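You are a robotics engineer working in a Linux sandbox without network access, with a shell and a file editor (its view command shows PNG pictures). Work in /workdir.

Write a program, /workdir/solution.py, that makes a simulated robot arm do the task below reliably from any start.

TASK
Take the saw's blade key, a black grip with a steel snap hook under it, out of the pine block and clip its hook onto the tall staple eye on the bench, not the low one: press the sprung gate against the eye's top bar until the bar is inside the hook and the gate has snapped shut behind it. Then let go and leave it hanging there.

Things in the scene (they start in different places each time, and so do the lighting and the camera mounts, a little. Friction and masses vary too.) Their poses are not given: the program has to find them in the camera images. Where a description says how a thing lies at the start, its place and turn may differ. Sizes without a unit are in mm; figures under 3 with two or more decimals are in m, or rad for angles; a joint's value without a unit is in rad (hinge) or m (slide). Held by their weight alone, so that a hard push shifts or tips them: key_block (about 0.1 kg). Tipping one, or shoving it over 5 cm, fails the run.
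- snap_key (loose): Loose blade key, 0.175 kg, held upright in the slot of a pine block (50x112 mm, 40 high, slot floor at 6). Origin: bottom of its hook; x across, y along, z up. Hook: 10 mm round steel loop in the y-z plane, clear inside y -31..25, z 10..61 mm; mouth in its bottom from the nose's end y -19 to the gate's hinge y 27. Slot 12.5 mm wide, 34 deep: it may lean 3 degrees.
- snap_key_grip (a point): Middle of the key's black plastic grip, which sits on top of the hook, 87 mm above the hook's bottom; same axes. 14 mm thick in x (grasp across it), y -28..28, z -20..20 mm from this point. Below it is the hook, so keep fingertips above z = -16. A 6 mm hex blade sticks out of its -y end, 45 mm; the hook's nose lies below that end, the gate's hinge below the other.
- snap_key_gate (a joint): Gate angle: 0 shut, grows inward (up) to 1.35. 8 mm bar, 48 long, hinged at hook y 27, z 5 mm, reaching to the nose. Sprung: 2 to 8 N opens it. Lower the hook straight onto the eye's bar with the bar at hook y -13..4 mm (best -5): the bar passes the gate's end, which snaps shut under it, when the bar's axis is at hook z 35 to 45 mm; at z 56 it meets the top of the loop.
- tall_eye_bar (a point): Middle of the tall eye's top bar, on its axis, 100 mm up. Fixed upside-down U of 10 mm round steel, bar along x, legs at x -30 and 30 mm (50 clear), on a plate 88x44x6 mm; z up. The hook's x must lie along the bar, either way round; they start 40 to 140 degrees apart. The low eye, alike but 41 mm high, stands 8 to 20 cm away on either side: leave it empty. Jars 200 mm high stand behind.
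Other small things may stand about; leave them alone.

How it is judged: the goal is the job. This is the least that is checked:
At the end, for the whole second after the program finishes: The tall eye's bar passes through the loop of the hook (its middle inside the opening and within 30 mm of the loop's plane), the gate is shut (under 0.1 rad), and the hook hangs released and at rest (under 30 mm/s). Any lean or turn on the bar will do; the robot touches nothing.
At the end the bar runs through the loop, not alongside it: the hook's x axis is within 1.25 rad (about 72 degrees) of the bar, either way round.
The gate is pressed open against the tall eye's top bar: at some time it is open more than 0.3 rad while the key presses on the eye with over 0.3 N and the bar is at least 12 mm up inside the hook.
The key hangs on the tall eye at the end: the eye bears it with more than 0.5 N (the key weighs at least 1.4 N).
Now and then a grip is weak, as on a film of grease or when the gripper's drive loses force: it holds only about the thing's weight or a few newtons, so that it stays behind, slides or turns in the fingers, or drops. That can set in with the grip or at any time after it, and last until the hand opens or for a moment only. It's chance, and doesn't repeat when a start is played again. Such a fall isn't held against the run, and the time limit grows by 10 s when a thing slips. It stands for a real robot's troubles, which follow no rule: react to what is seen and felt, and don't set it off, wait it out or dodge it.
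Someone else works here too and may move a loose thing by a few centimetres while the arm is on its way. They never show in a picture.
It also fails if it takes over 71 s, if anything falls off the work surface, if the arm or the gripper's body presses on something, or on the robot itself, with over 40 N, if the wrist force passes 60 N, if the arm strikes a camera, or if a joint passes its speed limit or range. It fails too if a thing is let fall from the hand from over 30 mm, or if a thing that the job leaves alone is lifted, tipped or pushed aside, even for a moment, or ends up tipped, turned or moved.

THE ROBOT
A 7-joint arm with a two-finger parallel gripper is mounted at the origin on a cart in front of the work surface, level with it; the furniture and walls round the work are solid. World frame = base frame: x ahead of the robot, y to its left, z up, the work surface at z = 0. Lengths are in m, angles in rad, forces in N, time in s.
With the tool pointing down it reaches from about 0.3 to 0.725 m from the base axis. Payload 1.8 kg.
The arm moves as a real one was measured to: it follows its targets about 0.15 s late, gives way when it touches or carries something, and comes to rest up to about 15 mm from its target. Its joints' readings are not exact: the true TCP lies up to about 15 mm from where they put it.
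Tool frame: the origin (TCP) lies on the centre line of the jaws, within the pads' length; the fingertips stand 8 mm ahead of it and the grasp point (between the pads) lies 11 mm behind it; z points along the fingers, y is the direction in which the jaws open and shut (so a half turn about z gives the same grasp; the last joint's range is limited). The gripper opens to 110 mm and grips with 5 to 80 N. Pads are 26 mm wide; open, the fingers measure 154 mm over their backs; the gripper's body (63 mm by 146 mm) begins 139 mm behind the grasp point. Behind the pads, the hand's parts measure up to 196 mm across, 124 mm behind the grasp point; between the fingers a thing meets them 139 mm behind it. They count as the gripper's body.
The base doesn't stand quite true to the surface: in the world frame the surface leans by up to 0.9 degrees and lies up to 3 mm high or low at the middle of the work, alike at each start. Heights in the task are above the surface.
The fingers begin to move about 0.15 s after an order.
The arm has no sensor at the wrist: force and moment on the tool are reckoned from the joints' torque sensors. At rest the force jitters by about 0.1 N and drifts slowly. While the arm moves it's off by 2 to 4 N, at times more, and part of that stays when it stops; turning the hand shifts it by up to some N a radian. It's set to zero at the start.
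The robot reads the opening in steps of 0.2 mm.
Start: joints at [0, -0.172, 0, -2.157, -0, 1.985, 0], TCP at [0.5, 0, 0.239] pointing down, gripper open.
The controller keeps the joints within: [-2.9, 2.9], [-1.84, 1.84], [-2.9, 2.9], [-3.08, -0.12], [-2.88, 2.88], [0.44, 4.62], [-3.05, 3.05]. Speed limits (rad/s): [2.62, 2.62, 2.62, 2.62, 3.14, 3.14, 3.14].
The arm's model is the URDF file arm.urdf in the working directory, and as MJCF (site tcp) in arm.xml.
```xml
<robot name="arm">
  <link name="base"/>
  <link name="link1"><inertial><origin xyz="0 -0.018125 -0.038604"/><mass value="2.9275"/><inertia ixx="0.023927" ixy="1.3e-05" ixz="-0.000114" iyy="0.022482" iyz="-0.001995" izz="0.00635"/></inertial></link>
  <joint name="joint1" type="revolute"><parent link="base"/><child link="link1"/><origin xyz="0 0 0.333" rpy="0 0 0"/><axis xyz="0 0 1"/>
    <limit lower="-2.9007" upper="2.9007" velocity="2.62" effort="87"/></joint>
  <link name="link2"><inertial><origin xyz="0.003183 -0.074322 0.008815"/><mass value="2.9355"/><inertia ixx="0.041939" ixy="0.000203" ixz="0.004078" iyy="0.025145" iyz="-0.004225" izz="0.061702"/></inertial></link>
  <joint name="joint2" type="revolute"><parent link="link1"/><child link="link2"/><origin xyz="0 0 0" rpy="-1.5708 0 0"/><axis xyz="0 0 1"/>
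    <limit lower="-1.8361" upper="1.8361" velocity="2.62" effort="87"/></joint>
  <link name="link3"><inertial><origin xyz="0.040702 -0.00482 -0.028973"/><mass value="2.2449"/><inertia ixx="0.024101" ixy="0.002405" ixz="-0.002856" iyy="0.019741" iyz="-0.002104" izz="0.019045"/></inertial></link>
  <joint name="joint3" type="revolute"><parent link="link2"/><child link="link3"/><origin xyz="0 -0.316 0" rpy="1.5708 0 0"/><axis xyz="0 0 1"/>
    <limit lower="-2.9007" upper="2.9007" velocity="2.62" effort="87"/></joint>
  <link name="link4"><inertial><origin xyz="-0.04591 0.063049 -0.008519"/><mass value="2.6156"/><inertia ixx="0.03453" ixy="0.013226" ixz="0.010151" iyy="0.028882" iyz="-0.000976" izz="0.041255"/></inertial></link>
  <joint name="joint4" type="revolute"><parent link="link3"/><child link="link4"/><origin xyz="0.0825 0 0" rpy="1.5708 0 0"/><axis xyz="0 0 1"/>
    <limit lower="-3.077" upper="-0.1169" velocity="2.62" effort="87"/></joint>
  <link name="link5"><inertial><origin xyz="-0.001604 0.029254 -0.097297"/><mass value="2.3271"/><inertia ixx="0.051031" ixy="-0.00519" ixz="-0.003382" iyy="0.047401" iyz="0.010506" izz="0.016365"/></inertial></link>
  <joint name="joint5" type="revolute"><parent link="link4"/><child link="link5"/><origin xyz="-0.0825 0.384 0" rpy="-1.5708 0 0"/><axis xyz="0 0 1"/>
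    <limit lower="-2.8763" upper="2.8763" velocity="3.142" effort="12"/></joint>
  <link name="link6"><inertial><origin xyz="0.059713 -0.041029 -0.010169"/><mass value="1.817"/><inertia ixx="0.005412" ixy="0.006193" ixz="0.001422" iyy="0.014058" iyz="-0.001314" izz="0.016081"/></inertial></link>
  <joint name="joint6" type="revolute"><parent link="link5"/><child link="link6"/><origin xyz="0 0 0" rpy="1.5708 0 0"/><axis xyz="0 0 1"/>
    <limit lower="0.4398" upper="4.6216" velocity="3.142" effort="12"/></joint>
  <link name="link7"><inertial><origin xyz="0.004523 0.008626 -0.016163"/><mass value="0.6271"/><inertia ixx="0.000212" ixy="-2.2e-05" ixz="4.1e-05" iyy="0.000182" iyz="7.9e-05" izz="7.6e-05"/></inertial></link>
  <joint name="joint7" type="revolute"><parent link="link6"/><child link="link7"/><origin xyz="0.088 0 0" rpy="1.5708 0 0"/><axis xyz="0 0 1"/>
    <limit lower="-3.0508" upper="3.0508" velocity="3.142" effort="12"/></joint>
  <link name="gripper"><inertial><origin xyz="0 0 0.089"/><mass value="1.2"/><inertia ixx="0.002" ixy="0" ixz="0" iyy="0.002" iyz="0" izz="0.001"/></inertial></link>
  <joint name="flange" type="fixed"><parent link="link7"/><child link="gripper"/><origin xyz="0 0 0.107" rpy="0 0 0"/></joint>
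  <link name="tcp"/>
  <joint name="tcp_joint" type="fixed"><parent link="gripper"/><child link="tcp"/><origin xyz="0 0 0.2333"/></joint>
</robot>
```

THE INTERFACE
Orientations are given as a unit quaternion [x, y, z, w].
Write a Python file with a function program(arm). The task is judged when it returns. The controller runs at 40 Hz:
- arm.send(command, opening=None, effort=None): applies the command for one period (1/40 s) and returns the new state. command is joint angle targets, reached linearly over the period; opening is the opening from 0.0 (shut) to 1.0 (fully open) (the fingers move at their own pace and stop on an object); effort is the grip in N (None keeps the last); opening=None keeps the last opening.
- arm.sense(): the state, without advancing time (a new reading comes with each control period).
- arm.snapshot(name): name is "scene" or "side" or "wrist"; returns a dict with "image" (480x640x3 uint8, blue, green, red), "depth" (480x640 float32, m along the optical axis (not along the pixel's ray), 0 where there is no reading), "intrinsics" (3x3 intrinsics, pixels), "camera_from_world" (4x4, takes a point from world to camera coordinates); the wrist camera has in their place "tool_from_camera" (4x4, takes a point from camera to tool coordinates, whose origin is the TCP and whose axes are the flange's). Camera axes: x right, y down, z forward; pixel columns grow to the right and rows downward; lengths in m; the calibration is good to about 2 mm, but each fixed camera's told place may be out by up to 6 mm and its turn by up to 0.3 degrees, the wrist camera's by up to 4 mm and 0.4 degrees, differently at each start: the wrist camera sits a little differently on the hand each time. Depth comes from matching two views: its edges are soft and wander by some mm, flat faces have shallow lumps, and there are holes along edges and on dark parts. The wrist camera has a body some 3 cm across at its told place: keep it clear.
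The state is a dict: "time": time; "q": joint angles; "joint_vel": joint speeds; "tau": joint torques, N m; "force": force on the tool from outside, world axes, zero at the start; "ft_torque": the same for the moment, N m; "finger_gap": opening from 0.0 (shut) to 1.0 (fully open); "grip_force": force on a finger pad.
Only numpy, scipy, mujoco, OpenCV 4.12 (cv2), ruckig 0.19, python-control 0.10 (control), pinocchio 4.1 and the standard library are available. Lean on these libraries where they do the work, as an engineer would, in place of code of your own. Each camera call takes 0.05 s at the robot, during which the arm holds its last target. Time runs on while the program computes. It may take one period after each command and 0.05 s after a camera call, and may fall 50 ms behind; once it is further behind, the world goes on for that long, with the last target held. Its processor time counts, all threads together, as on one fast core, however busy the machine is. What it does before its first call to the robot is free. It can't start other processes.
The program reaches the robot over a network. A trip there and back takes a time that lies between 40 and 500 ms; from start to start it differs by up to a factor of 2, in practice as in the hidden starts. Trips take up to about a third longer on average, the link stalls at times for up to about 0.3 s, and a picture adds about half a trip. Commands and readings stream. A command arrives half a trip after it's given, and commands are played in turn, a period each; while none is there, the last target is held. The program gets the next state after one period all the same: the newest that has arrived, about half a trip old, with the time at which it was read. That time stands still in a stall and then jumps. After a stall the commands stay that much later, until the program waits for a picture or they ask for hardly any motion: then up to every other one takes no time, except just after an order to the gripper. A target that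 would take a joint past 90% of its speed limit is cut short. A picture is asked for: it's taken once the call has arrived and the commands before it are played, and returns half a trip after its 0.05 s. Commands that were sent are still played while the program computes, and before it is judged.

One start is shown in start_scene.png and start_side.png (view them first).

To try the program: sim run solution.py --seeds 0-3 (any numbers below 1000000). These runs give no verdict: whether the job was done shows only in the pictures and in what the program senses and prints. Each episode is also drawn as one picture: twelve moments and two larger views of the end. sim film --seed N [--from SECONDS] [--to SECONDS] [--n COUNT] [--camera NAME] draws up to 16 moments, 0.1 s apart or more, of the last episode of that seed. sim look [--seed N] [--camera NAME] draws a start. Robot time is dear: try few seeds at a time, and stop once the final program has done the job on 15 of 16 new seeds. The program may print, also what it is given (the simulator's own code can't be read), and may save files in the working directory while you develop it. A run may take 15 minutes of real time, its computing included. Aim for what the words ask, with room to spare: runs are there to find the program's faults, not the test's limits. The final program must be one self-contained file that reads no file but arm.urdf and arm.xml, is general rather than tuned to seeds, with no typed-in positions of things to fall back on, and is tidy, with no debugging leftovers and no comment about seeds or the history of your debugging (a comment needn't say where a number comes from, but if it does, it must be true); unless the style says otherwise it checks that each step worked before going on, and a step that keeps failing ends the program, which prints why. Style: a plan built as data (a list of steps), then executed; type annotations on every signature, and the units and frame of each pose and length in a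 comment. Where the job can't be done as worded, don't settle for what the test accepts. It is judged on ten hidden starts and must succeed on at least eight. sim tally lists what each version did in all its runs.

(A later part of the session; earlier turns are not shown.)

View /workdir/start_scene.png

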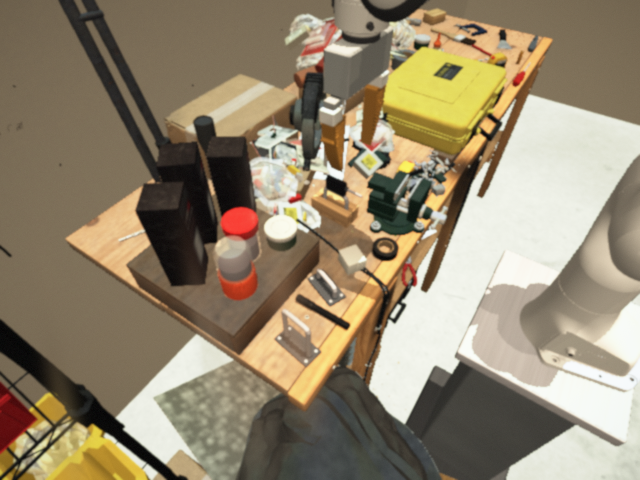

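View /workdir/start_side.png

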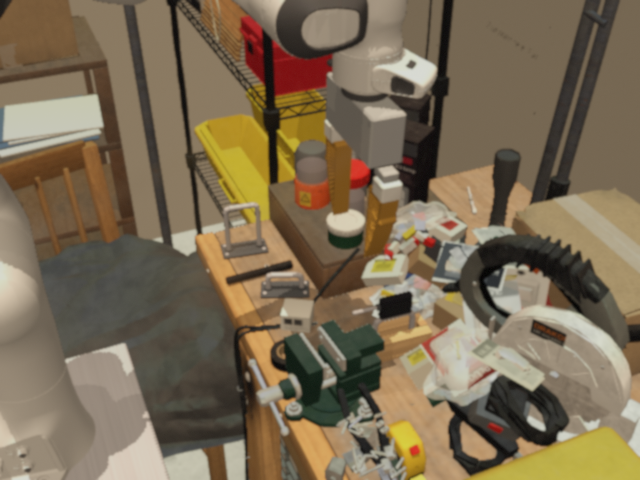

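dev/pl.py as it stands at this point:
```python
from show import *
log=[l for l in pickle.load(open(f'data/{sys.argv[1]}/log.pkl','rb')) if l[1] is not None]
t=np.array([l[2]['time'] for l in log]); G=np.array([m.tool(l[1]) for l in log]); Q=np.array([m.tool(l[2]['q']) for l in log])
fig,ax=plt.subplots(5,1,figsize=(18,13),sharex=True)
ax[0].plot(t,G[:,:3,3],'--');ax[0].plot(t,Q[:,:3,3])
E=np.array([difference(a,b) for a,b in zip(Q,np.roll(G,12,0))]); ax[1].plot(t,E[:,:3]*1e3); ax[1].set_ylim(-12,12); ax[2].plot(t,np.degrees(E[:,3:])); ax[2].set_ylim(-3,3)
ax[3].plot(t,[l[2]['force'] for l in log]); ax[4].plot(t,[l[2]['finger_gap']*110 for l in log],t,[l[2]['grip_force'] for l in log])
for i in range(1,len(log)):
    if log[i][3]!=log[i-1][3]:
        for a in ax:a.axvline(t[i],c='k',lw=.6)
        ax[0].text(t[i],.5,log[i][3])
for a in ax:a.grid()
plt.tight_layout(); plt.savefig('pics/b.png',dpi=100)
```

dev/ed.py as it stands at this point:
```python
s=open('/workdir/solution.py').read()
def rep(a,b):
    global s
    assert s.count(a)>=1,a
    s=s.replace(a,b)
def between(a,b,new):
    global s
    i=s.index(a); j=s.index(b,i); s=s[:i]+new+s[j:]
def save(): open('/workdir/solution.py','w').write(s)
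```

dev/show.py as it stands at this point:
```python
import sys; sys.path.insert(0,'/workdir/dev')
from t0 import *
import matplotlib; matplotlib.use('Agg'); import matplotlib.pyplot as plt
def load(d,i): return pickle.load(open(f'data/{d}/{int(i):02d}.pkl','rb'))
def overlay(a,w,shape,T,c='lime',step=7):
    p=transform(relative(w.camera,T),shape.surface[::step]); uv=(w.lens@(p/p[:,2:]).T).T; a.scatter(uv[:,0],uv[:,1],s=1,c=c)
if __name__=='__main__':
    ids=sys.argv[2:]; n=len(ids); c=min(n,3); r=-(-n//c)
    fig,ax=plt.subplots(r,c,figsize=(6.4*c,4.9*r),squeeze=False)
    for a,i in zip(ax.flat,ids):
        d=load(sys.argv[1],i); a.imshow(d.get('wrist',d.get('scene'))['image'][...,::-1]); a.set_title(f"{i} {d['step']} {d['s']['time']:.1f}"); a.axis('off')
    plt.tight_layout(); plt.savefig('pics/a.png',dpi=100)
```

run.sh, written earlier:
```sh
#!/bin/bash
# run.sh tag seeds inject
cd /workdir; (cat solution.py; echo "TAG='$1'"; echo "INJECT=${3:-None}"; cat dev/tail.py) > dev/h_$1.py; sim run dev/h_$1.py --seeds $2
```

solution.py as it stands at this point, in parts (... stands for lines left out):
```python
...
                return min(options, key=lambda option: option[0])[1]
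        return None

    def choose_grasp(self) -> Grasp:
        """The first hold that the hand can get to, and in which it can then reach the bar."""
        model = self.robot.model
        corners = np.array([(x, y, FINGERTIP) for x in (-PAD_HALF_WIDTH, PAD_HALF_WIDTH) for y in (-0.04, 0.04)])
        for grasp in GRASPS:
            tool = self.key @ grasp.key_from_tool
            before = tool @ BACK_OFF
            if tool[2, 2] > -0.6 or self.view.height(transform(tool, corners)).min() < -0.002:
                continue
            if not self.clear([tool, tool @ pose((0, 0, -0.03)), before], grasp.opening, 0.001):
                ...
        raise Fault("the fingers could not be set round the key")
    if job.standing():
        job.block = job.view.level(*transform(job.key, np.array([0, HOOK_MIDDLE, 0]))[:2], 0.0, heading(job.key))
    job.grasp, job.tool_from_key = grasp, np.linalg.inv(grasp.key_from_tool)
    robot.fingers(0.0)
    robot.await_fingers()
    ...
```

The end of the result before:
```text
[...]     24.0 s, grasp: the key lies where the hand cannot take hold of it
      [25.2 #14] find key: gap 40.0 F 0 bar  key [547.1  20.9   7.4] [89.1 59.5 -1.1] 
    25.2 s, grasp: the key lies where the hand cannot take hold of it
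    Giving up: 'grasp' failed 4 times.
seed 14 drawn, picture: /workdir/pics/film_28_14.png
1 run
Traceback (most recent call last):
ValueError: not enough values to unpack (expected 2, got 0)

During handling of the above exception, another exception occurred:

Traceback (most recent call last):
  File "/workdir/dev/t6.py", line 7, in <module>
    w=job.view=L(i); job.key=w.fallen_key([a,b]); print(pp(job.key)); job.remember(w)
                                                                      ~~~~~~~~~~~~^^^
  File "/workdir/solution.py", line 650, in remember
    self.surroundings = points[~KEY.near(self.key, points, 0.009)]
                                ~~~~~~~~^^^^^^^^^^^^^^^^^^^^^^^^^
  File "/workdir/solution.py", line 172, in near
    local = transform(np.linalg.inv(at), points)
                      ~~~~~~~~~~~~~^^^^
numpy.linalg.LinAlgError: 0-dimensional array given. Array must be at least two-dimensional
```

```bash
cd /workdir; python dev/pl.py l1_2323; python - <<'E'
import cv2,pickle,numpy as np
L=[('l1_2323',13),('l1_2323',14),('l1_2323',15),('l2_2327',11)]
I=[pickle.load(open(f'data/{d}/{i:02d}.pkl','rb'))['wrist']['image'] for d,i in L]
cv2.imwrite('pics/a.png',np.vstack([np.hstack(I[i:i+2]) for i in(0,2)]))
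E
sim film --seed 12 --from 29.5 --to 31.5 --n 9 --camera wrist
```

View /workdir/pics/a.png

View /workdir/pics/b.png

```text
import 1.6716728210449219
picture: /workdir/pics/part_1_12.png
```

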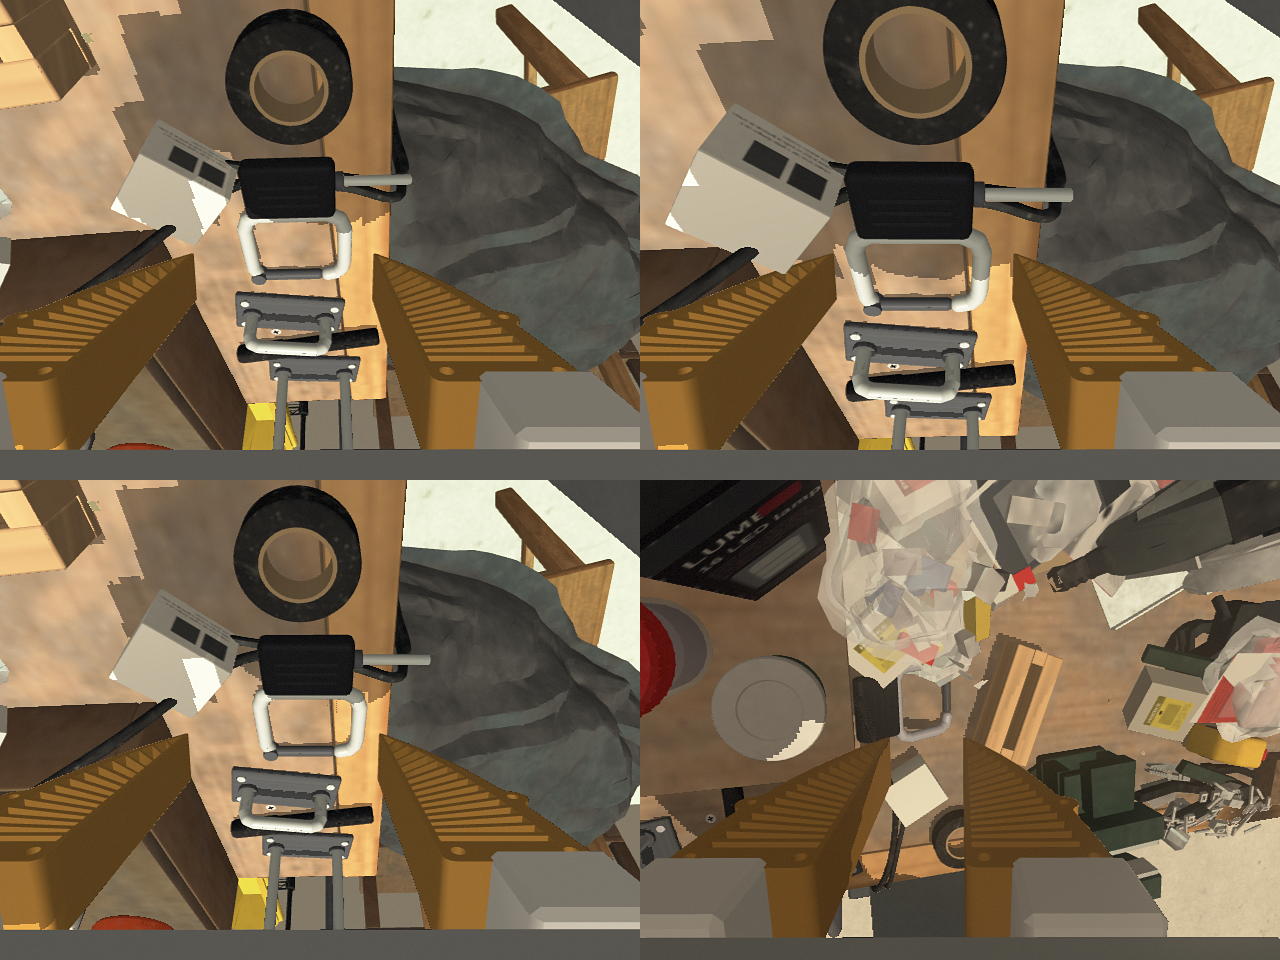

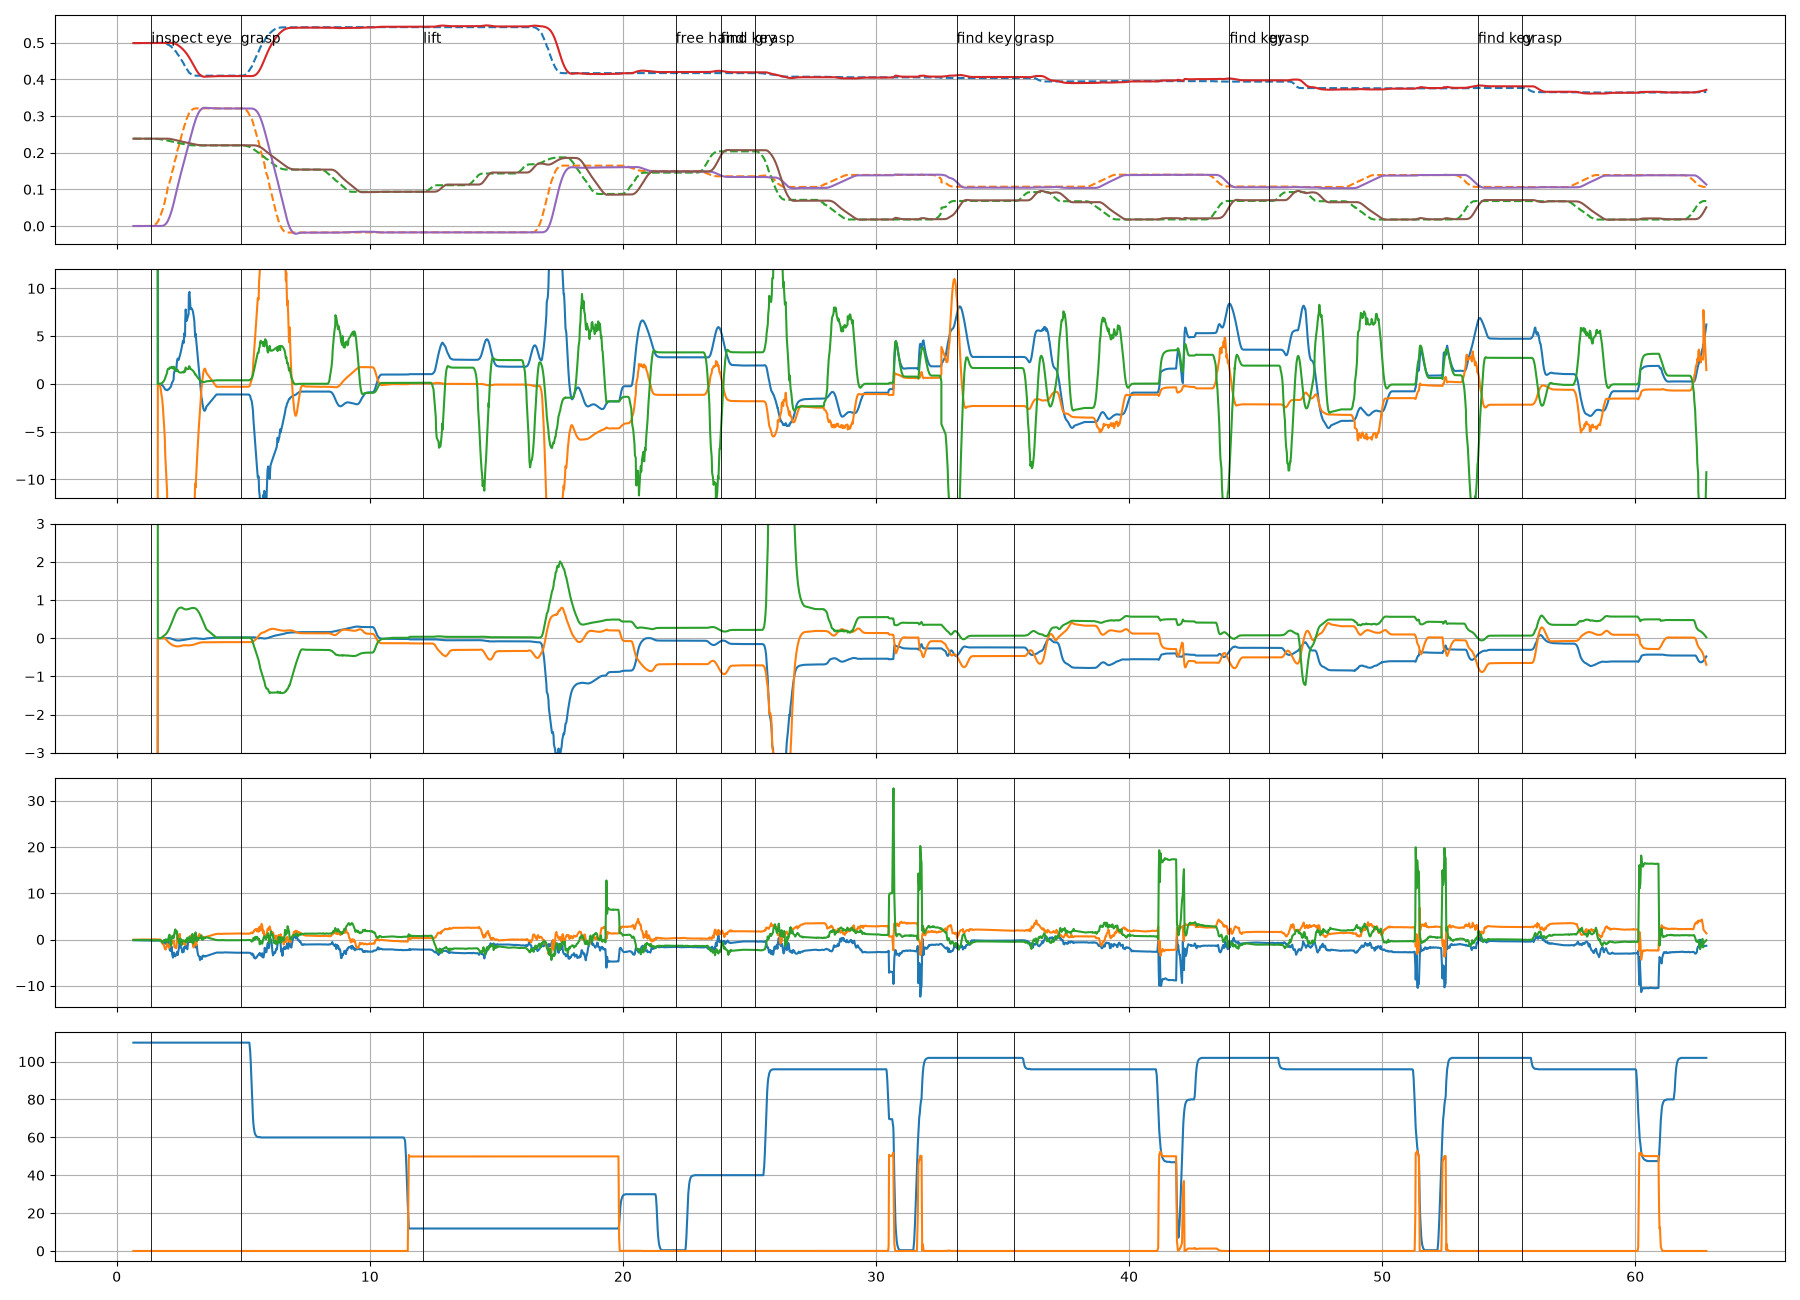

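```bash
cd /workdir/dev; python - <<'E'
from ed import *
rep('''    job.grasp, job.tool_from_key = grasp, np.linalg.inv(grasp.key_from_tool)
''','''    clearance = job.tip_height(robot.tool)
    if clearance < 0.008:       # the pads get under the middle of a flat rod only if they touch the bench
        robot.correct(raised(robot.tool, -clearance - 0.009), 0.02)
    job.grasp, job.tool_from_key = grasp, relative(robot.tool, job.key)
''')
rep('''        corners = np.array([(x, y, FINGERTIP) for x in (-PAD_HALF_WIDTH, PAD_HALF_WIDTH) for y in (-0.04, 0.04)])
''','')
rep("self.view.height(transform(tool, corners)).min() < -0.002","self.tip_height(tool) < -0.002")
rep('''    def choose_grasp''','''    def tip_height(self, tool: Array) -> float:
        """Height (m) of the lowest fingertip corner above the bench, at a tool pose."""
        corners = [(x, y, FINGERTIP) for x in (-PAD_HALF_WIDTH, PAD_HALF_WIDTH) for y in (-0.04, 0.04)]
        return float(self.view.height(transform(tool, np.array(corners))).min())

    def choose_grasp''')
rep("job.grasp, job.tool_from_key = grasp, relative(robot.tool, job.key)","job.grasp, job.tool_from_key = grasp, np.linalg.inv(grasp.key_from_tool)")
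save()
E
cd ..; (dev/run.sh l1 12 "$(cat dev/lay.txt)
LAYX,LAYY,LAYYAW,LAYLEAN=.42,.185,-1.57,.25" > dev/o1 &
cat > dev/t8.py <<'E'
from show import *
L=loader('s7_2169'); first=[L(2),L(4)]; w=L(14)
ol=View.locate
def loc(s,shape,g,f,l,among=None):
    print('clump',len(among),among.mean(0)*1e3)
    for x in g:
        k=shape.fit(among,x,f); print('  ',pp(k),np.array(s.evidence(KEY,k)),KEY.near(k,among,.003).sum(),np.mean(s._project(transform(k,LOOP_OPENING))[1]>0))
    return ol(s,shape,g,f,l,among)
View.locate=loc; w.fallen_key(first)
E
python dev/t8.py; wait); cat dev/o1
```

```text
import 1.8184986114501953
clump 2533 [450.4 227.3  22.7]
   [389.  213.5  16.5] [-135.1  -85.5  -41.8] [28.2 11.1] 1548 0.875
   [389.6 213.2  16.7] [-137.2  -85.7  -39.6] [28.3 10.9] 1543 0.875
   [389.2 213.2  16.5] [-135.   -85.5  -41.3] [28.1 11.2] 1542 0.875
   [389.2 207.9  16.8] [-22.2  85.8 -39.7] [24.4 13.3] 1435 0.8928571428571429
clump 1240 [416.6 248.   18.9]
   [434.  163.9  25.9] [  76.3  -83.2 -169.3] [15.9 16.3] 985 0.9285714285714286
   [369.5 309.8   7.6] [-88.1  82.4 -47.6] [16.3 14.9] 857 0.26785714285714285
   [370.1 309.9   8. ] [-89.   82.3 -48.3] [16.5 15.2] 869 0.3392857142857143
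   [360.  221.2  16.4] [130.2 -84.9  55.5] [15.1 23.4] 831 0.6964285714285714
seed 12: ran (60.08 s, 2.81 s of it while the program computed)
  peaks (forces smoothed over 0.04 s; joint_speed as a share of its limit): {'wrist_N': 8.48, 'joint_speed': 0.37}
  printed:
    /workdir/data/l1_2428
      [1.1 #3] survey: gap 110.0 F 0 bar  key [546.  -17.8  12.2] [-85.1  -0.3   0.2] lag 0.26
      [4.4 #4] inspect eye: gap 110.0 F 0 bar  key [546.  -17.8  12.2] [-85.1  -0.3   0.2] 
      [11.2 #7] grasp: gap 11.9 F 50 bar  held [ 0.1 -4.  81.7] [  90.     0.9 -180. ] 
      [20.9 #9] lift: gap 0.4 F 0 bar  held [ 0.3 -4.  81.6] [  90.     0.5 -180. ] 
    20.9 s, lift: laid down by the harness
      nothing to put back: the hand is empty
      [23.1 #10] free hand: gap 40.0 F 0 bar  key [548.8 -17.   63.2] [-85.6  -0.3   1. ] 
      [24.0 #11] find key: gap 40.0 F 0 bar  key [416.2 177.3  11.1] [-52.6  88.   41.1] 
      [31.3 #14] grasp: gap 71.2 F 51 bar  held [-4.8 -2.2 36.9] [  0.9 -55.7 178.8] 
      [35.0 #16] lift: gap 71.2 F 50 bar  held [-4.7 -1.8 36.7] [  -0.5  -55.6 -179.5] 
      [45.7 #20] line up: gap 71.2 F 50 bar [ -0.6  -5.4 -21.8] [ 0.7  0.1 -0.3] held [-4.5 -1.7 36.9] [  -0.3  -55.6 -179.6] 
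      [51.7 #23] press on: gap 71.2 F 50 bar [-1.8 -1.1 56.6] [1.9 0.2 0.6] held [-4.5 -1.6 36.9] [  -0.4  -55.4 -179.4] 
      [54.1 #23] let go: gap 102.0 F 0 bar  key [418.5 329.3  53.2] [-9.1 -0.8 -0.1] 
      check 58.6 27 [-1.9 -1.  56.9] [  1.3  -0.1 -10.4] [22.2  0.5] [2.  0.1]
    58.6 s: the key hangs on the tall eye.
seed 12 drawn, picture: /workdir/pics/film_29_12.png
1 run
```

View /workdir/pics/film_29_12.png

```bash
cd /workdir; cat solution.py
```

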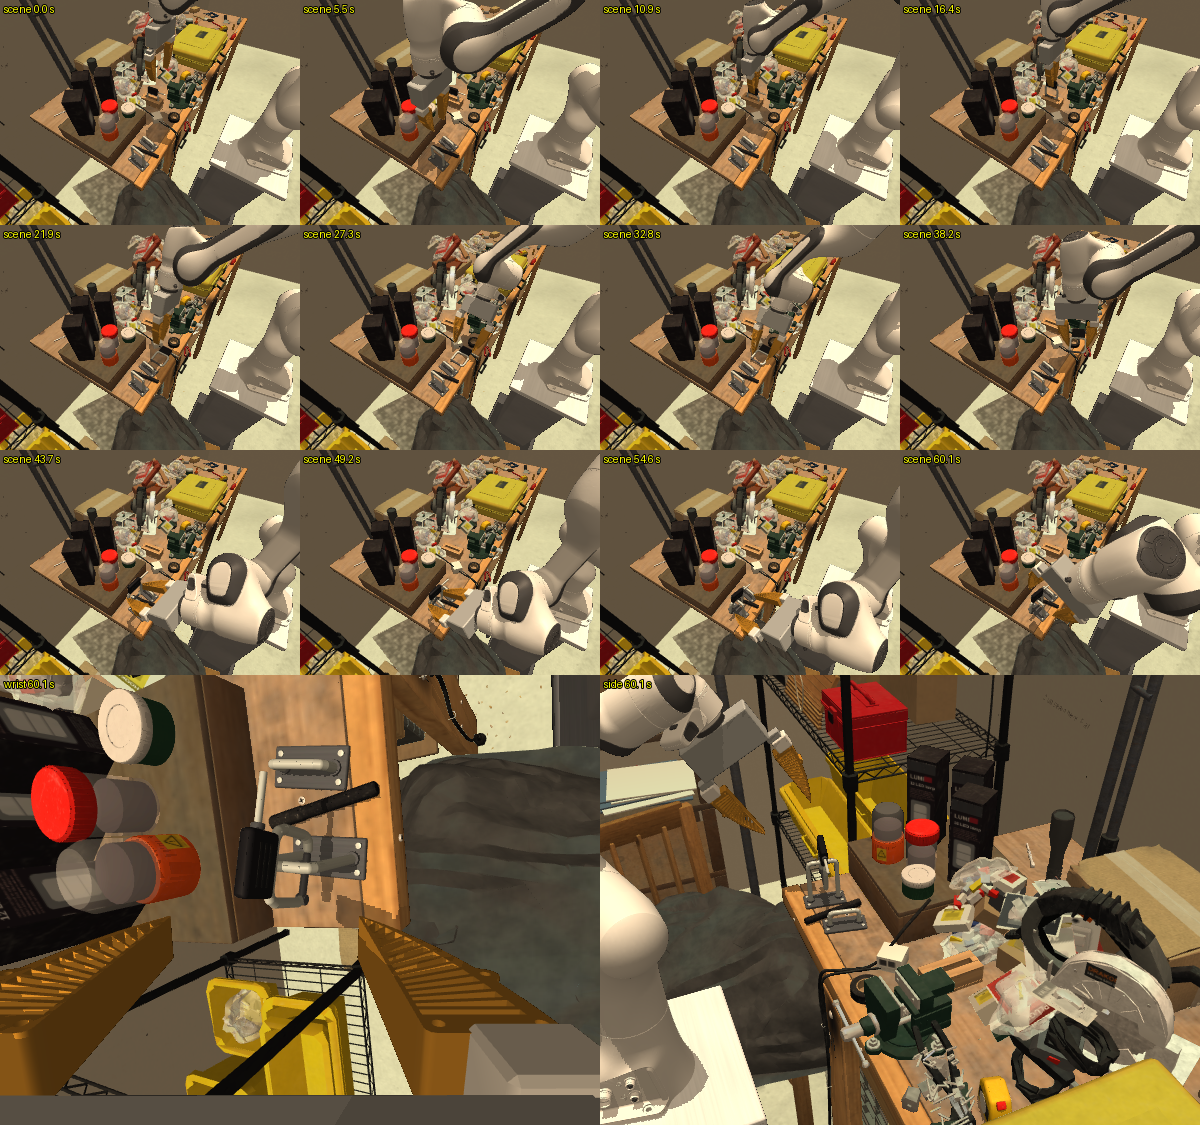

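```text
"""Take the blade key out of its block and clip its snap hook onto the tall staple eye.

Units: metres, radians, newtons and seconds. A pose is a 4x4 matrix; a_from_b takes points from
frame b to frame a, and a pose without such a name is in the world frame. Frames:
  world  the robot's base as the joint readings place it: x ahead, y left, z up
  tool   origin at the TCP, z along the fingers, y along the jaws' travel
  key    origin at the bottom of the hook, x across it, y from nose to hinge, z up to the grip
  eye    origin in the middle of the top bar, x along the bar, z up
  block  origin in the middle of its underside, y along the slot, z up

Key, eye and block are found by fitting their shapes to depth pictures. The hook is lined up on
the bar from wrist pictures that show both, so errors of the joint readings cancel.
"""
from __future__ import annotations

import itertools
from dataclasses import dataclass, field
from typing import Any, Callable, Iterable, Sequence

import cv2
import mujoco
import numpy as np
import ruckig
from scipy import ndimage
from scipy.optimize import least_squares
from scipy.spatial import cKDTree
from scipy.spatial.transform import Rotation

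Array = np.ndarray

# The robot
PERIOD = 1 / 40                 # s
TIME_LIMIT = 71.0               # s
SLIP_ALLOWANCE = 10.0           # s, added to the limit after a slip
JOINT_LOW = np.array([-2.9, -1.84, -2.9, -3.08, -2.88, 0.44, -3.05])    # rad
JOINT_HIGH = np.array([2.9, 1.84, 2.9, -0.12, 2.88, 4.62, 3.05])        # rad
REACH = (0.3, 0.725)            # m from the base axis
JOINT_STIFFNESS = np.diag([40.0, 30, 50, 25, 35, 25, 10])               # N m/rad
HAND_STIFFNESS = np.diag([400.0, 400, 400, 15, 15, 15])                 # N/m, N m/rad
JOINT_FRICTION = np.array([0.7, 0.7, 0.6, 0.42, 0.5, 0.7, 0.3])         # N m
JOINT_SAG = np.array([0.0, -0.7, 0.0, 0.55, 0.0, 0.15, 0.0])            # N m
MAX_GAP = 0.110                 # m between the pads
FINGERTIP = 0.008               # m, tool z
PAD_HALF_WIDTH = 0.013          # m, along tool x
GRIP_FORCE = 50.0               # N

# The things
GRIP_TOP = 0.107                # m, key z
SLOT_FLOOR = 0.006              # m, block z
BLOCK_HEIGHT = 0.040            # m
HOOK_MIDDLE = -0.003            # m, key y
BAR_HEIGHT = 0.100              # m, the bar's axis above the bench
ROD = 0.005                     # m, radius of the hook's and the eye's steel
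HINGE = (0.027, 0.005)          # m, key y and z
GATE_SWEEP = 0.055              # m from the hinge: a bar with its axis further off frees the gate
BAR_ENTRY = -0.005              # m, key y at which the bar should meet the gate
BAR_WAITING = -0.022            # m, key z of the bar's axis while lining up
BAR_HOME = 0.056                # m, key z of the bar's axis at the top of the loop

# How far a fit may stray from its guess: x, y, z (m), then turns about them (rad); own frame
ANY_POSE = np.array([0.05, 0.05, 0.05, 0.5, 0.5, 0.5])
ON_BENCH = np.array([0.05, 0.05, 0.05, 0.002, 0.002, 0.5])
IN_SLOT = np.array([0.05, 0.05, 0.05, 0.5, 0.001, 0.5])
FLAT_ON_PADS = np.array([0.001, 0.05, 0.05, 0.5, 0.001, 0.001])


class Fault(Exception):
    """A step did not do what it should."""


class Blocked(Fault):
    """A move was stopped by the force on the hand."""


class GripFault(Fault):
    """The key is not, or no longer, firmly in the hand."""


# ---------------------------------------------------------------------------------- geometry

def pose(position: Sequence[float] = (0, 0, 0), turn: Sequence[float] = (0, 0, 0)) -> Array:
    """Pose from a position (m) and a rotation vector (rad), both in the parent frame."""
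    result = np.eye(4)
    result[:3, :3] = Rotation.from_rotvec(turn).as_matrix()
    result[:3, 3] = position
    return result


BACK_OFF = pose((0, 0, -0.06))      # tool frame, from a grasp to where the fingers are clear


def transform(a_from_b: Array, points: Array) -> Array:
    """Points (m) of frame b, in frame a."""
    return points @ a_from_b[:3, :3].T + a_from_b[:3, 3]


def relative(a: Array, b: Array) -> Array:
    """Pose b in the frame of pose a."""
    return np.linalg.solve(a, b)


def difference(goal: Array, start: Array) -> Array:
    """Shift (m) and rotation vector (rad) from one pose to another, in their parent's axes."""
    turn = Rotation.from_matrix(goal[:3, :3] @ start[:3, :3].T).as_rotvec()
    return np.concatenate([goal[:3, 3] - start[:3, 3], turn])


def close(a: Array, b: Array, length: float, angle: float) -> bool:
    """Whether two poses agree to within a length (m) and an angle (rad)."""
    error = difference(a, b)
    return bool(np.linalg.norm(error[:3]) < length and np.linalg.norm(error[3:]) < angle)


def raised(start: Array, height: float) -> Array:
    """A world pose moved up by a height (m)."""
    return pose((0, 0, height)) @ start


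def heading(start: Array) -> float:
    """Angle (rad) of a world pose's x axis about the vertical."""
    return float(np.arctan2(start[1, 0], start[0, 0]))


def pointing_down(position: Sequence[float], yaw: float) -> Array:
    """Tool pose at a world position (m), fingers down, x axis at a heading (rad)."""
    return pose(position, (0, 0, yaw)) @ pose(turn=(np.pi, 0, 0))


def thinned(points: Array, cell: float) -> Array:
    """One of the points (m) for each cube of the given edge (m)."""
    index = np.floor(points / cell).astype(np.int64) @ np.array([1 << 40, 1 << 20, 1])
    return points[np.unique(index, return_index=True)[1]]


class Shape:
    """A rigid body as a signed distance grid and surface samples, in m in its own frame."""

    CELL = 0.0015       # m
    MARGIN = 0.024      # m of grid round the body

    def __init__(self, rods: Sequence[tuple] = (), boxes: Sequence[tuple] = ()) -> None:
        """rods: (corner points, radius); boxes: (centre, half sizes, edge radius); all in mm."""
        corners = np.vstack([np.add(line, s * r) for line, r in rods for s in (-1, 1)]
                            + [np.add(c, np.multiply(s, h)) for c, h, _ in boxes for s in (-1, 1)])
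        self.low = corners.min(0) / 1000 - self.MARGIN
        self.high = corners.max(0) / 1000 + self.MARGIN
        axes = [np.arange(low, high, self.CELL) for low, high in zip(self.low, self.high)]
        nodes = np.stack(np.meshgrid(*axes, indexing="ij"), -1)
        mm = nodes * 1000
        nearest = np.full(nodes.shape[:3], np.inf)
        for line, radius in rods:
            for a, b in itertools.pairwise(np.array(line, float)):
                along = np.clip((mm - a) @ (b - a) / np.sum((b - a) ** 2), 0, 1)[..., None]
                nearest = np.minimum(nearest, np.linalg.norm(mm - a - along * (b - a), axis=-1) - radius)
        for centre, half, radius in boxes:
            out = np.abs(mm - centre) - half + radius
            nearest = np.minimum(nearest, np.linalg.norm(np.maximum(out, 0), axis=-1)
                                 + np.minimum(out.max(-1), 0) - radius)
        self.grid = nearest / 1000
        skin = np.abs(self.grid) < self.CELL / 2
        normals = np.stack(np.gradient(self.grid), -1)[skin]
        self.normals = normals / (np.linalg.norm(normals, axis=1, keepdims=True) + 1e-12)
        self.surface = nodes[skin] - self.normals * self.grid[skin][:, None]

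    def distance(self, at: Array, points: Array) -> Array:
        """Signed distance (m, capped far away) of world points from the body at a world pose."""
        index = (transform(np.linalg.inv(at), points) - self.low) / self.CELL
        return ndimage.map_coordinates(self.grid, index.T, order=1, mode="nearest")

    def near(self, at: Array, points: Array, reach: float) -> Array:
        """Mask of the world points within a reach (m) of the body at a world pose."""
        local = transform(np.linalg.inv(at), points)
        mask = np.all((local > self.low) & (local < self.high), axis=1)
        mask[mask] = self.distance(at, points[mask]) < reach
        return mask

    def fit(self, points: Array, guess: Array, freedom: Array,
            reaches: Sequence[float] = (0.012, 0.004)) -> Array:
        """World pose that lays the surface on the world points within ever smaller reaches (m)."""
        def residuals(change: Array, chosen: Array, scale: float) -> Array:
            misfit = self.distance(guess @ pose(change[:3], change[3:]), chosen) / scale
            return np.concatenate([misfit / (1 + misfit ** 2) ** 0.25, change / freedom])

        change = np.zeros(6)
        for reach in reaches:
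            chosen = points[self.near(guess @ pose(change[:3], change[3:]), points, reach)]
            if len(chosen) < 20:
                break
            change = least_squares(residuals, change, x_scale=ANY_POSE / 10, max_nfev=15, ftol=1e-4,
                                   args=(chosen[::len(chosen) // 600 + 1], reach / 4)).x
        return guess @ pose(change[:3], change[3:])


GATE_ROD = ([(0, 27, 5), (0, -17, 5)], 4)
HOOK_ROD = ([(0, -24, 5), (0, -30, 7), (0, -36, 15), (0, -36, 56), (0, -33, 63), (0, -26, 66),
             (0, 21, 66), (0, 28, 63), (0, 31, 56), (0, 31, 10), (0, 27, 5)], 5)
BLADE_ROD = ([(0, -28, 91.5), (0, -70, 91.5)], 3)
KEY = Shape([HOOK_ROD, GATE_ROD, BLADE_ROD], [((0, 0, 87), (7, 27.5, 20), 3)])
GATE = Shape([GATE_ROD])
LOOP_OPENING = np.mgrid[0:1, -24:19:6, 17:55:6].reshape(3, -1).T / 1000      # m, key frame
EYE = Shape([([(-30, 0, -95), (-30, 0, -4), (-26, 0, 0), (26, 0, 0), (30, 0, -4), (30, 0, -95)], 5)],
            [((0, 0, -97), (44, 22, 3), 0)])
BLOCK_TOP = Shape(boxes=[((side * 15.6, 0, 39), (8, 55, 1), 0) for side in (-1, 1)]
                  + [((0, side * 50, 39), (23.6, 5, 1), 0) for side in (-1, 1)])


def inside_hand(points: Array, gap: float, margin: float) -> Array:
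    """Mask of the points (m, tool frame) within a margin (m) of the hand, open by a gap (m)."""
    x, y, back = np.abs(points[:, 0]), np.abs(points[:, 1]), FINGERTIP - points[:, 2]
    thickness = np.clip(0.004 + back / 2, 0.004, 0.043)
    fingers = ((back > -margin) & (back < 0.16) & (x < PAD_HALF_WIDTH + margin)
               & (y > gap / 2 - margin) & (y < gap / 2 + thickness + margin))
    body = (back > 0.125 - margin) & (back < 0.25) & (x < 0.035 + margin) & (y < 0.098 + margin)
    wrist_and_camera = (back > 0.195 - margin) & (back < 0.42) & (np.hypot(x, y) < 0.1 + margin)
    return fingers | body | wrist_and_camera


# ------------------------------------------------------------------------------------ vision

class View:
    """A depth picture as world points (m), without the hand and the smear along edges."""

    def __init__(self, shot: dict, camera: Array, tool: Array, gap: float) -> None:
        """camera and tool are world poses, gap (m) is the fingers' opening."""
        self.camera, self.tool, self.lens, self.image = camera, tool, shot["intrinsics"], shot["image"]
        depth = shot["depth"]
        square = np.ones((3, 3), np.uint8)
        self.nearest = cv2.erode(np.where(depth > 0, depth, np.float32(np.inf)), square)
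        smooth = cv2.dilate(depth, square) - self.nearest < 16 * depth / self.lens[0, 0]
        rows, columns = np.nonzero(smooth & (depth > 0) & (depth < 1.5))
        rays = np.column_stack([columns, rows, np.ones_like(rows)]) @ np.linalg.inv(self.lens).T
        points = transform(camera, rays * depth[rows, columns, None])
        points = points[(np.hypot(points[:, 0], points[:, 1]) < REACH[1] + 0.1)
                        & (points[:, 2] > -0.04) & (points[:, 2] < 0.45)]
        self.with_hand = points
        points = points[~inside_hand(transform(np.linalg.inv(tool), points), gap + 0.012, 0.008)]
        self.bench = self._fit_bench(points[::20])      # z = bench @ (x, y, 1)
        self.points = points[self.height(points) > 0.003]

    @staticmethod
    def _fit_bench(points: Array) -> Array:
        """Plane through the commonest level near z = 0 of the world points (m)."""
        counts, edges = np.histogram(points[:, 2], np.arange(-0.025, 0.025, 0.004))
        plane = np.array([0, 0, edges[counts.argmax()] + 0.002])
        ground = np.column_stack([points[:, :2], np.ones(len(points))])
        for band in (0.006, 0.003, 0.002):
            level = np.abs(points[:, 2] - ground @ plane) < band
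            plane = np.linalg.lstsq(ground[level], points[level, 2], rcond=None)[0]
        return plane

    def height(self, points: Array) -> Array:
        """Height (m) of world points above the bench."""
        return points[..., 2] - points[..., :2] @ self.bench[:2] - self.bench[2]

    def level(self, x: float, y: float, height: float, yaw: float) -> Array:
        """World pose square to the bench over world x, y (m), at a height (m) and heading (rad)."""
        return (pose((x, y, self.bench @ (x, y, 1) + height), (self.bench[1], -self.bench[0], 0))
                @ pose(turn=(0, 0, yaw)))

    def _project(self, points: Array) -> tuple[tuple[Array, Array], Array]:
        """Pixels of world points, and how far (m) behind each the picture's surface lies (or NaN)."""
        local = transform(np.linalg.inv(self.camera), points)
        columns, rows, _ = np.round(self.lens @ (local / local[:, 2:]).T).astype(int)
        pixels = (np.clip(rows, 0, self.nearest.shape[0] - 1), np.clip(columns, 0, self.nearest.shape[1] - 1))
        beyond = self.nearest[pixels] - local[:, 2]
        return pixels, np.where((pixels[0] == rows) & (pixels[1] == columns) & np.isfinite(beyond), beyond, np.nan)

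    def shows_empty(self, points: Array) -> Array:
        """Mask of the world points (m) that this picture looks past."""
        return self._project(points)[1] > 0.006

    def evidence(self, shape: Shape, at: Array) -> tuple[float, float]:
        """Areas (cm^2) of a body at a world pose that are seen, and that are seen to be absent."""
        points = transform(at, shape.surface)
        sight = self.camera[:3, 3] - points
        facing = np.sum(shape.normals @ at[:3, :3].T * sight, axis=1) / np.linalg.norm(sight, axis=1)
        beyond = self._project(points[facing > 0.5])[1]
        area = facing[facing > 0.5] * (100 * shape.CELL) ** 2
        return float(area[np.abs(beyond) < 0.004].sum()), float(area[beyond > 0.005].sum())

    def locate(self, shape: Shape, guesses: Iterable[Array], freedom: Array, least: float,
               among: Array | None = None) -> Array | None:
        """Best world pose fitted from the guesses; None unless the least area (cm^2) confirms it."""
        best, best_score = None, least
        for guess in guesses:
            fitted = shape.fit(self.points if among is None else among, guess, freedom)
            seen, absent = self.evidence(shape, fitted)
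            if absent < 0.2 * seen and seen - 2 * absent > best_score:
                best, best_score = fitted, seen - 2 * absent
        return best

    def ridges(self, height: float, below: float) -> list[tuple[float, float, float]]:
        """World x, y (m) and heading (rad) of thin crests at a height (m) or a little below (m)."""
        cell = 0.003    # m
< truncated lines 295-768 >
... not None:
            self.key = key
        return key is not None

    def see_held_key(self) -> bool:
        """Look where the key sits in the hand; whether it has kept its place there."""
        view, expected = self.look(), self.tool_from_key
        if self.robot.gap < 0.005:
            raise GripFault("the hand is empty")
        key = view.locate(KEY, [view.tool @ expected], self.grasp.freedom, 2.0)
        if key is None or not close(relative(view.tool, key), expected, 0.004, 0.06):
            guesses = [view.tool @ pose((0, 0, slide), (0, turn, 0)) @ expected
                       for slide in (0, -0.015, 0.015) for turn in (0, -0.3, 0.3, -0.7, 0.7)]
            key = view.locate(KEY, guesses, self.grasp.freedom, 1.5)
        if key is None:
            raise GripFault("the key is not to be seen in the hand")
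        self.key, self.tool_from_key = key, relative(view.tool, key)
        return close(np.linalg.inv(self.tool_from_key), np.linalg.inv(expected), 0.005, 0.1)

    def placed(self, shape: Shape, last: Array, height: float, name: str) -> Array:
        """World pose of the eye or block in the latest picture; the last one if the hand hides it."""
        found = self.view.on_bench(shape, last, height)
        if found is None and self.view.evidence(shape, last)[1] > 3.0:
            raise Fault(f"the {name} is not where it was")
        return last if found is None else found

    def see_eye(self) -> None:
        self.eye = self.placed(EYE, self.eye, BAR_HEIGHT, "tall eye")


def survey(job: Job) -> None:
    """Find the key with the wrist camera; tall things and likely places of the eye with a fixed one."""
    robot = job.robot
    robot.calibrate()
    wrist, scene = job.look(), robot.look("scene")
    job.key = wrist.standing_key()
    if job.key is None:
        raise Fault("the key is not to be seen")
    tall = scene.points[scene.height(scene.points) > 0.22]
    job.surroundings = tall[cKDTree(robot.model.skeleton(robot.state["q"])).query(tall)[0] > 0.16]
    job.remember(wrist)
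    job.first_views = [wrist]
    job.block = wrist.level(*job.key[:2, 3], 0.0, heading(job.key))
    places = [EYE.fit(scene.points, scene.level(x, y, BAR_HEIGHT, yaw), ON_BENCH)
              for x, y, yaw in scene.ridges(BAR_HEIGHT + ROD, 0.025)]
    job.eye_guesses = sorted(places, key=lambda place: np.subtract(*scene.evidence(EYE, place)))
    if not places or np.subtract(*scene.evidence(EYE, job.eye_guesses[-1])) < 5.0:
        raise Fault("nothing in the scene looks like the tall eye")


def inspect_eye(job: Job) -> None:
    """Confirm the likeliest place of the tall eye from close above."""
    if not job.eye_guesses:
        raise Fault("no place is left to look for the tall eye")
    guess = job.eye_guesses.pop()
    view = job.look_down_on(guess[:3, 3], 0.0)
    job.remember(view)
    job.first_views.append(view)
    guesses = [view.level(x, y, BAR_HEIGHT, yaw) for x, y, yaw in view.ridges(BAR_HEIGHT + ROD, 0.012)]
    job.eye = view.locate(EYE, [view.level(*guess[:2, 3], BAR_HEIGHT, heading(guess)), *guesses], ON_BENCH, 14.0)
    if job.eye is None:
        raise Fault("the tall eye is not where it seemed to be")


def free_hand(job: Job) -> None:
    """After a bad grip: stand the key back in its slot if it is still held, and open the hand."""
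    if not job.robot.holding:
        return
    try:
        stand_in_slot(job)
    except GripFault as fault:
        print(f"  nothing to put back: {fault}")
    let_go(job)


def stand_in_slot(job: Job) -> None:
    """Lower the held key into the block's slot."""
    robot = job.robot
    above = BLOCK_HEIGHT + 0.008    # m, block z of the hook's bottom

    def tool_at(height: float) -> Array:
        """Tool pose with the hook's bottom at a height (m, block z) in line with the slot."""
        return job.block @ pose((0, -HOOK_MIDDLE, height)) @ np.linalg.inv(job.tool_from_key)

    def hook() -> Array:
        """The middle of the hook's bottom (m, block frame)."""
        return transform(relative(job.block, job.key), np.array([0, HOOK_MIDDLE, 0]))

    job.see_held_key()
    if np.linalg.norm(hook()[:2]) > 0.03:
        job.travel(tool_at(above + 0.012), robot.gap)
        robot.rest()
        job.see_held_key()
    for _ in range(4):
        job.block = job.placed(BLOCK_TOP, job.block, 0.0, "block")
        in_line = close(job.key, job.block @ pose((0, -HOOK_MIDDLE, hook()[2])), 0.004, 0.05)
        if hook()[2] < BLOCK_HEIGHT - 0.005 or (in_line and abs(hook()[0]) < 0.002):
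            break
        robot.correct(tool_at(above), 0.05)
        job.see_held_key()
    robot.correct(tool_at(SLOT_FLOOR), 0.05, 10.0)
    job.see_held_key()
    if hook()[2] > SLOT_FLOOR + 0.015:
        robot.correct(tool_at(above), 0.05)
        raise Fault("the hook missed the slot")


def let_go(job: Job) -> None:
    """Open the fingers, first by a little so that they steady the key, and draw back."""
    robot = job.robot
    if not robot.holding:
        return
    if robot.gap > 0.005:
        robot.fingers(job.grasp.width + 0.004)
        robot.wait(0.6)
    robot.fingers(job.grasp.width + 0.026)
    robot.await_fingers()
    if robot.gap < job.grasp.width + 0.015:
        raise Fault("the fingers did not open")
    robot.holding = False
    robot.line(robot.model.tool(robot.goal) @ BACK_OFF, 0.12)


def find_key(job: Job) -> None:
    """Make sure of the key's place once it has been handled or moved; it may have fallen."""
    if not job.key_in_doubt:
        return
    robot = job.robot
    robot.fingers(MAX_GAP if robot.tool[2, 3] > 0.21 else robot.gap)
    robot.rest()
    view = job.look()
    spots = [robot.tool[:3, 3], job.block[:3, 3], job.eye[:3, 3]]
    while (key := first_found(view.standing_key, lambda: view.fallen_key(job.first_views), job.hanging_key)) is None:
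        if not spots:
            raise Fault("the key is nowhere to be seen")
        view = job.look_down_on(spots.pop(0) - (0.03, 0, 0), 0.0)
    job.key, job.key_in_doubt = key, False
    job.remember(view)


def grasp_key(job: Job) -> None:
    """Close in on the key, following it if it is moved, and grip it."""
    robot = job.robot
    job.key_in_doubt = True
    grasp = job.choose_grasp()
    robot.fingers(grasp.opening)
    job.travel(job.key @ grasp.key_from_tool @ BACK_OFF, max(grasp.opening, robot.gap))
    for _ in range(4):
        robot.rest()
        planned = job.key
        if not job.see_key():
            raise Fault("the key is gone from its place")
        if not close(job.key, planned, 0.012, 0.15):
            job.remember(job.view)
            grasp = job.choose_grasp()
            robot.fingers(grasp.opening)
            job.travel(job.key @ grasp.key_from_tool @ BACK_OFF, max(grasp.opening, robot.gap))
            continue
        robot.line(job.key @ grasp.key_from_tool, 0.06, 10.0)
        robot.settle(0.002)
        if job.see_key() and close(job.key @ grasp.key_from_tool, robot.tool, 0.005, 0.08):
            break
        robot.line(robot.model.tool(robot.goal) @ BACK_OFF, 0.12)
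    else:
        raise Fault("the fingers could not be set round the key")
    if job.standing():
        job.block = job.view.level(*transform(job.key, np.array([0, HOOK_MIDDLE, 0]))[:2], 0.0, heading(job.key))
    clearance = job.tip_height(robot.tool)
    if clearance < 0.008:       # the pads get under the middle of a flat rod only if they touch the bench
        robot.correct(raised(robot.tool, -clearance - 0.009), 0.02)
    job.grasp, job.tool_from_key = grasp, np.linalg.inv(grasp.key_from_tool)
    robot.fingers(0.0)
    robot.await_fingers()
    robot.holding = True
    firm = abs(robot.gap - grasp.width) < 0.006
    if firm:
        job.see_held_key()
    if not (firm and robot.squeezing and close(np.linalg.inv(job.tool_from_key), grasp.key_from_tool, 0.01, 0.2)):
        let_go(job)
        raise Fault("the fingers did not close firmly on the key")


def lift_key(job: Job) -> None:
    """Draw the key straight up, seeing that it comes along before it leaves the slot."""
    robot = job.robot
    for rise in (0.018, 0.032):     # m
        robot.line(raised(robot.model.tool(robot.goal), rise), 0.1)
        robot.rest()
        if not job.see_held_key():
            raise GripFault("the key slid in the fingers")
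        if not robot.squeezing:
            raise GripFault("the grip has lost its force")


def line_up(job: Job) -> None:
    """Bring the gate to just above the bar, and correct by eye until it is in line."""
    robot = job.robot
    way = job.way_onto_bar(job.tool_from_key, job.grasp)
    if way is None:
        raise GripFault("the hook cannot be brought onto the bar as it is held")
    job.travel(job.hook_on_bar(way, job.tool_from_key, BAR_WAITING - 0.008), robot.gap)
    robot.rest()
    for _ in range(5):
        if not job.see_held_key():
            raise GripFault("the key slid in the fingers")
        job.see_eye()
        miss = relative(job.key, job.eye @ way)[:3, 3] - (0, BAR_ENTRY, BAR_WAITING)
        if np.all(np.abs(miss) < (0.006, 0.0025, 0.007)):
            return
        robot.correct(job.hook_on_bar(way, job.tool_from_key, BAR_WAITING), 0.05)
    raise Fault("the gate could not be lined up on the bar")


def press_on(job: Job) -> None:
    """Press the gate against the bar, stage by stage, until the bar has passed the gate's end.

    The gate's push may turn the key in the fingers; that does no harm while the bar gains ground.
    """
    robot = job.robot
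    try:
        for stage in range(6):
            before = job.bar_in_key()
            depth = min(before[2] + 0.024 if stage else 0.012, BAR_HOME - 0.002)    # m, key z
            job.move_bar_to(before[1], depth, 22.0)
            firm = job.see_held_key()
            job.see_eye()
            _, y, z = job.bar_in_key()
            if job.threaded() and np.hypot(y - HINGE[0], z - HINGE[1]) > GATE_SWEEP:
                return
            if not firm and (z < 0.01 or z < before[2] + 0.004):
                raise GripFault("the key gave way in the fingers")
            if z < 0.01 and not -0.016 < y < 0.01:
                raise Fault("the bar is off the gate")
        raise Fault("the bar did not get past the gate")
    except Fault:
        if robot.gap > 0.005 and not back_out(job):
            return
        raise


def back_out(job: Job) -> bool:
    """Lift the hook off the bar again; False if the shut gate keeps it on."""
    try:
        if job.bar_in_key()[2] > 0.01:
            job.move_bar_to(BAR_ENTRY, 0.008, 12.0)
        job.move_bar_to(job.bar_in_key()[1], BAR_WAITING - 0.005, 10.0, 0.03)
    except Blocked:
        job.see_held_key()
        job.see_eye()
        return not job.threaded()
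    return True


def seat_hook(job: Job) -> None:
    """Bring the top of the loop down on the bar, over the key's middle, so that it has no fall."""
    if not job.robot.holding:
        return
    for _ in range(3):
        _, y, z = job.bar_in_key()
        if z > BAR_HOME - 0.003 and abs(y - BAR_ENTRY) < 0.005:
            return
        job.move_bar_to(BAR_ENTRY, BAR_HOME - 0.001, 12.0)
        job.see_held_key()
        job.see_eye()
    if job.bar_in_key()[2] < BAR_HOME - 0.015:
        raise Fault("the loop does not come down on the bar")


def check_hanging(job: Job) -> None:
    """From the side: the bar is in the loop, the gate is shut, and the key has stopped swinging."""
    robot = job.robot
    away = heading(job.eye) + (np.pi if job.eye[:3, 0] @ job.eye[:3, 3] < 0 else 0)
    eye = pose(job.eye[:3, 3], (0, 0, away))
    views = [eye @ pose((-0.06, 0, 0.11), (0, -slant, 0)) @ pointing_down((0, 0, 0), yaw) @ pose((-0.025, 0, 0))
             for slant in (0.55, 0.35) for yaw in sorted((-np.pi / 2, np.pi / 2),
                                                         key=lambda yaw: -np.cos(away + yaw - heading(robot.tool)))]
    tool = next((tool for tool in views if robot.model.solve(tool, robot.goal) is not None), None)
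    if tool is None:
        raise Fault("the hand cannot get a side view of the key")
    job.travel(tool, robot.gap)
    robot.fingers(MAX_GAP)
    robot.await_fingers()
    still = 0
    while still < 3 and robot.state["time"] < job.deadline - 2.5:
        view = job.look()
        key = first_found(lambda: view.locate(KEY, [job.key], ANY_POSE, 8.0), job.hanging_key,
                          lambda: view.fallen_key(job.first_views))
        if key is None:
            raise Fault("the key is not to be seen on the eye")
        still = still + 1 if close(key, job.key, 0.0015, 0.025) else 0
        job.key = key
    if still < 3:
        raise Fault("no time is left to see the key come to rest")
    job.see_eye()
    if not job.threaded():
        raise Fault("the bar is not in the hook")
    seen, absent = job.view.evidence(GATE, job.key)
    if absent > max(seen, 0.3):
        raise Fault("the gate is not shut")


@dataclass(frozen=True)
class Step:
    name: str
    action: Callable[[Job], None]
    retry_from: str                         # where to go on after a fault
    after_slip: str = "free hand"           # where to go on after a fault of the grip
    tries: int = 3
    skip_if_hooked: bool = False


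PLAN = [
    Step("survey", survey, retry_from="survey"),
    Step("inspect eye", inspect_eye, retry_from="inspect eye"),
    Step("free hand", free_hand, retry_from="free hand"),
    Step("find key", find_key, retry_from="find key", tries=2),
    Step("grasp", grasp_key, retry_from="free hand", tries=4, skip_if_hooked=True),
    Step("lift", lift_key, retry_from="free hand", skip_if_hooked=True),
    Step("line up", line_up, retry_from="line up", skip_if_hooked=True),
    Step("press on", press_on, retry_from="line up", skip_if_hooked=True),
    Step("seat", seat_hook, retry_from="seat", after_slip="let go"),
    Step("let go", let_go, retry_from="let go"),
    Step("check", check_hanging, retry_from="check"),
]


def program(arm: Any) -> None:
    """Carry out the plan; a step that keeps failing ends the program."""
    job = Job(Robot(arm))
    names = [step.name for step in PLAN]
    failures = dict.fromkeys(names, 0)
    index = 0
    while index < len(PLAN):
        step = PLAN[index]
        try:
            if not (step.skip_if_hooked and not job.robot.holding and job.threaded()):
                step.action(job)
            index += 1
        except Fault as fault:
            failures[step.name] += 1
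            print(f"{job.robot.state['time']:.1f} s, {step.name}: {fault}")
            if failures[step.name] >= step.tries:
                print(f"Giving up: '{step.name}' failed {step.tries} times.")
                return
            slipped = isinstance(fault, GripFault)
            if slipped:
                job.deadline = TIME_LIMIT + SLIP_ALLOWANCE
            index = names.index(step.after_slip if slipped else step.retry_from)
    print(f"{job.robot.state['time']:.1f} s: the key hangs on the tall eye.")
```

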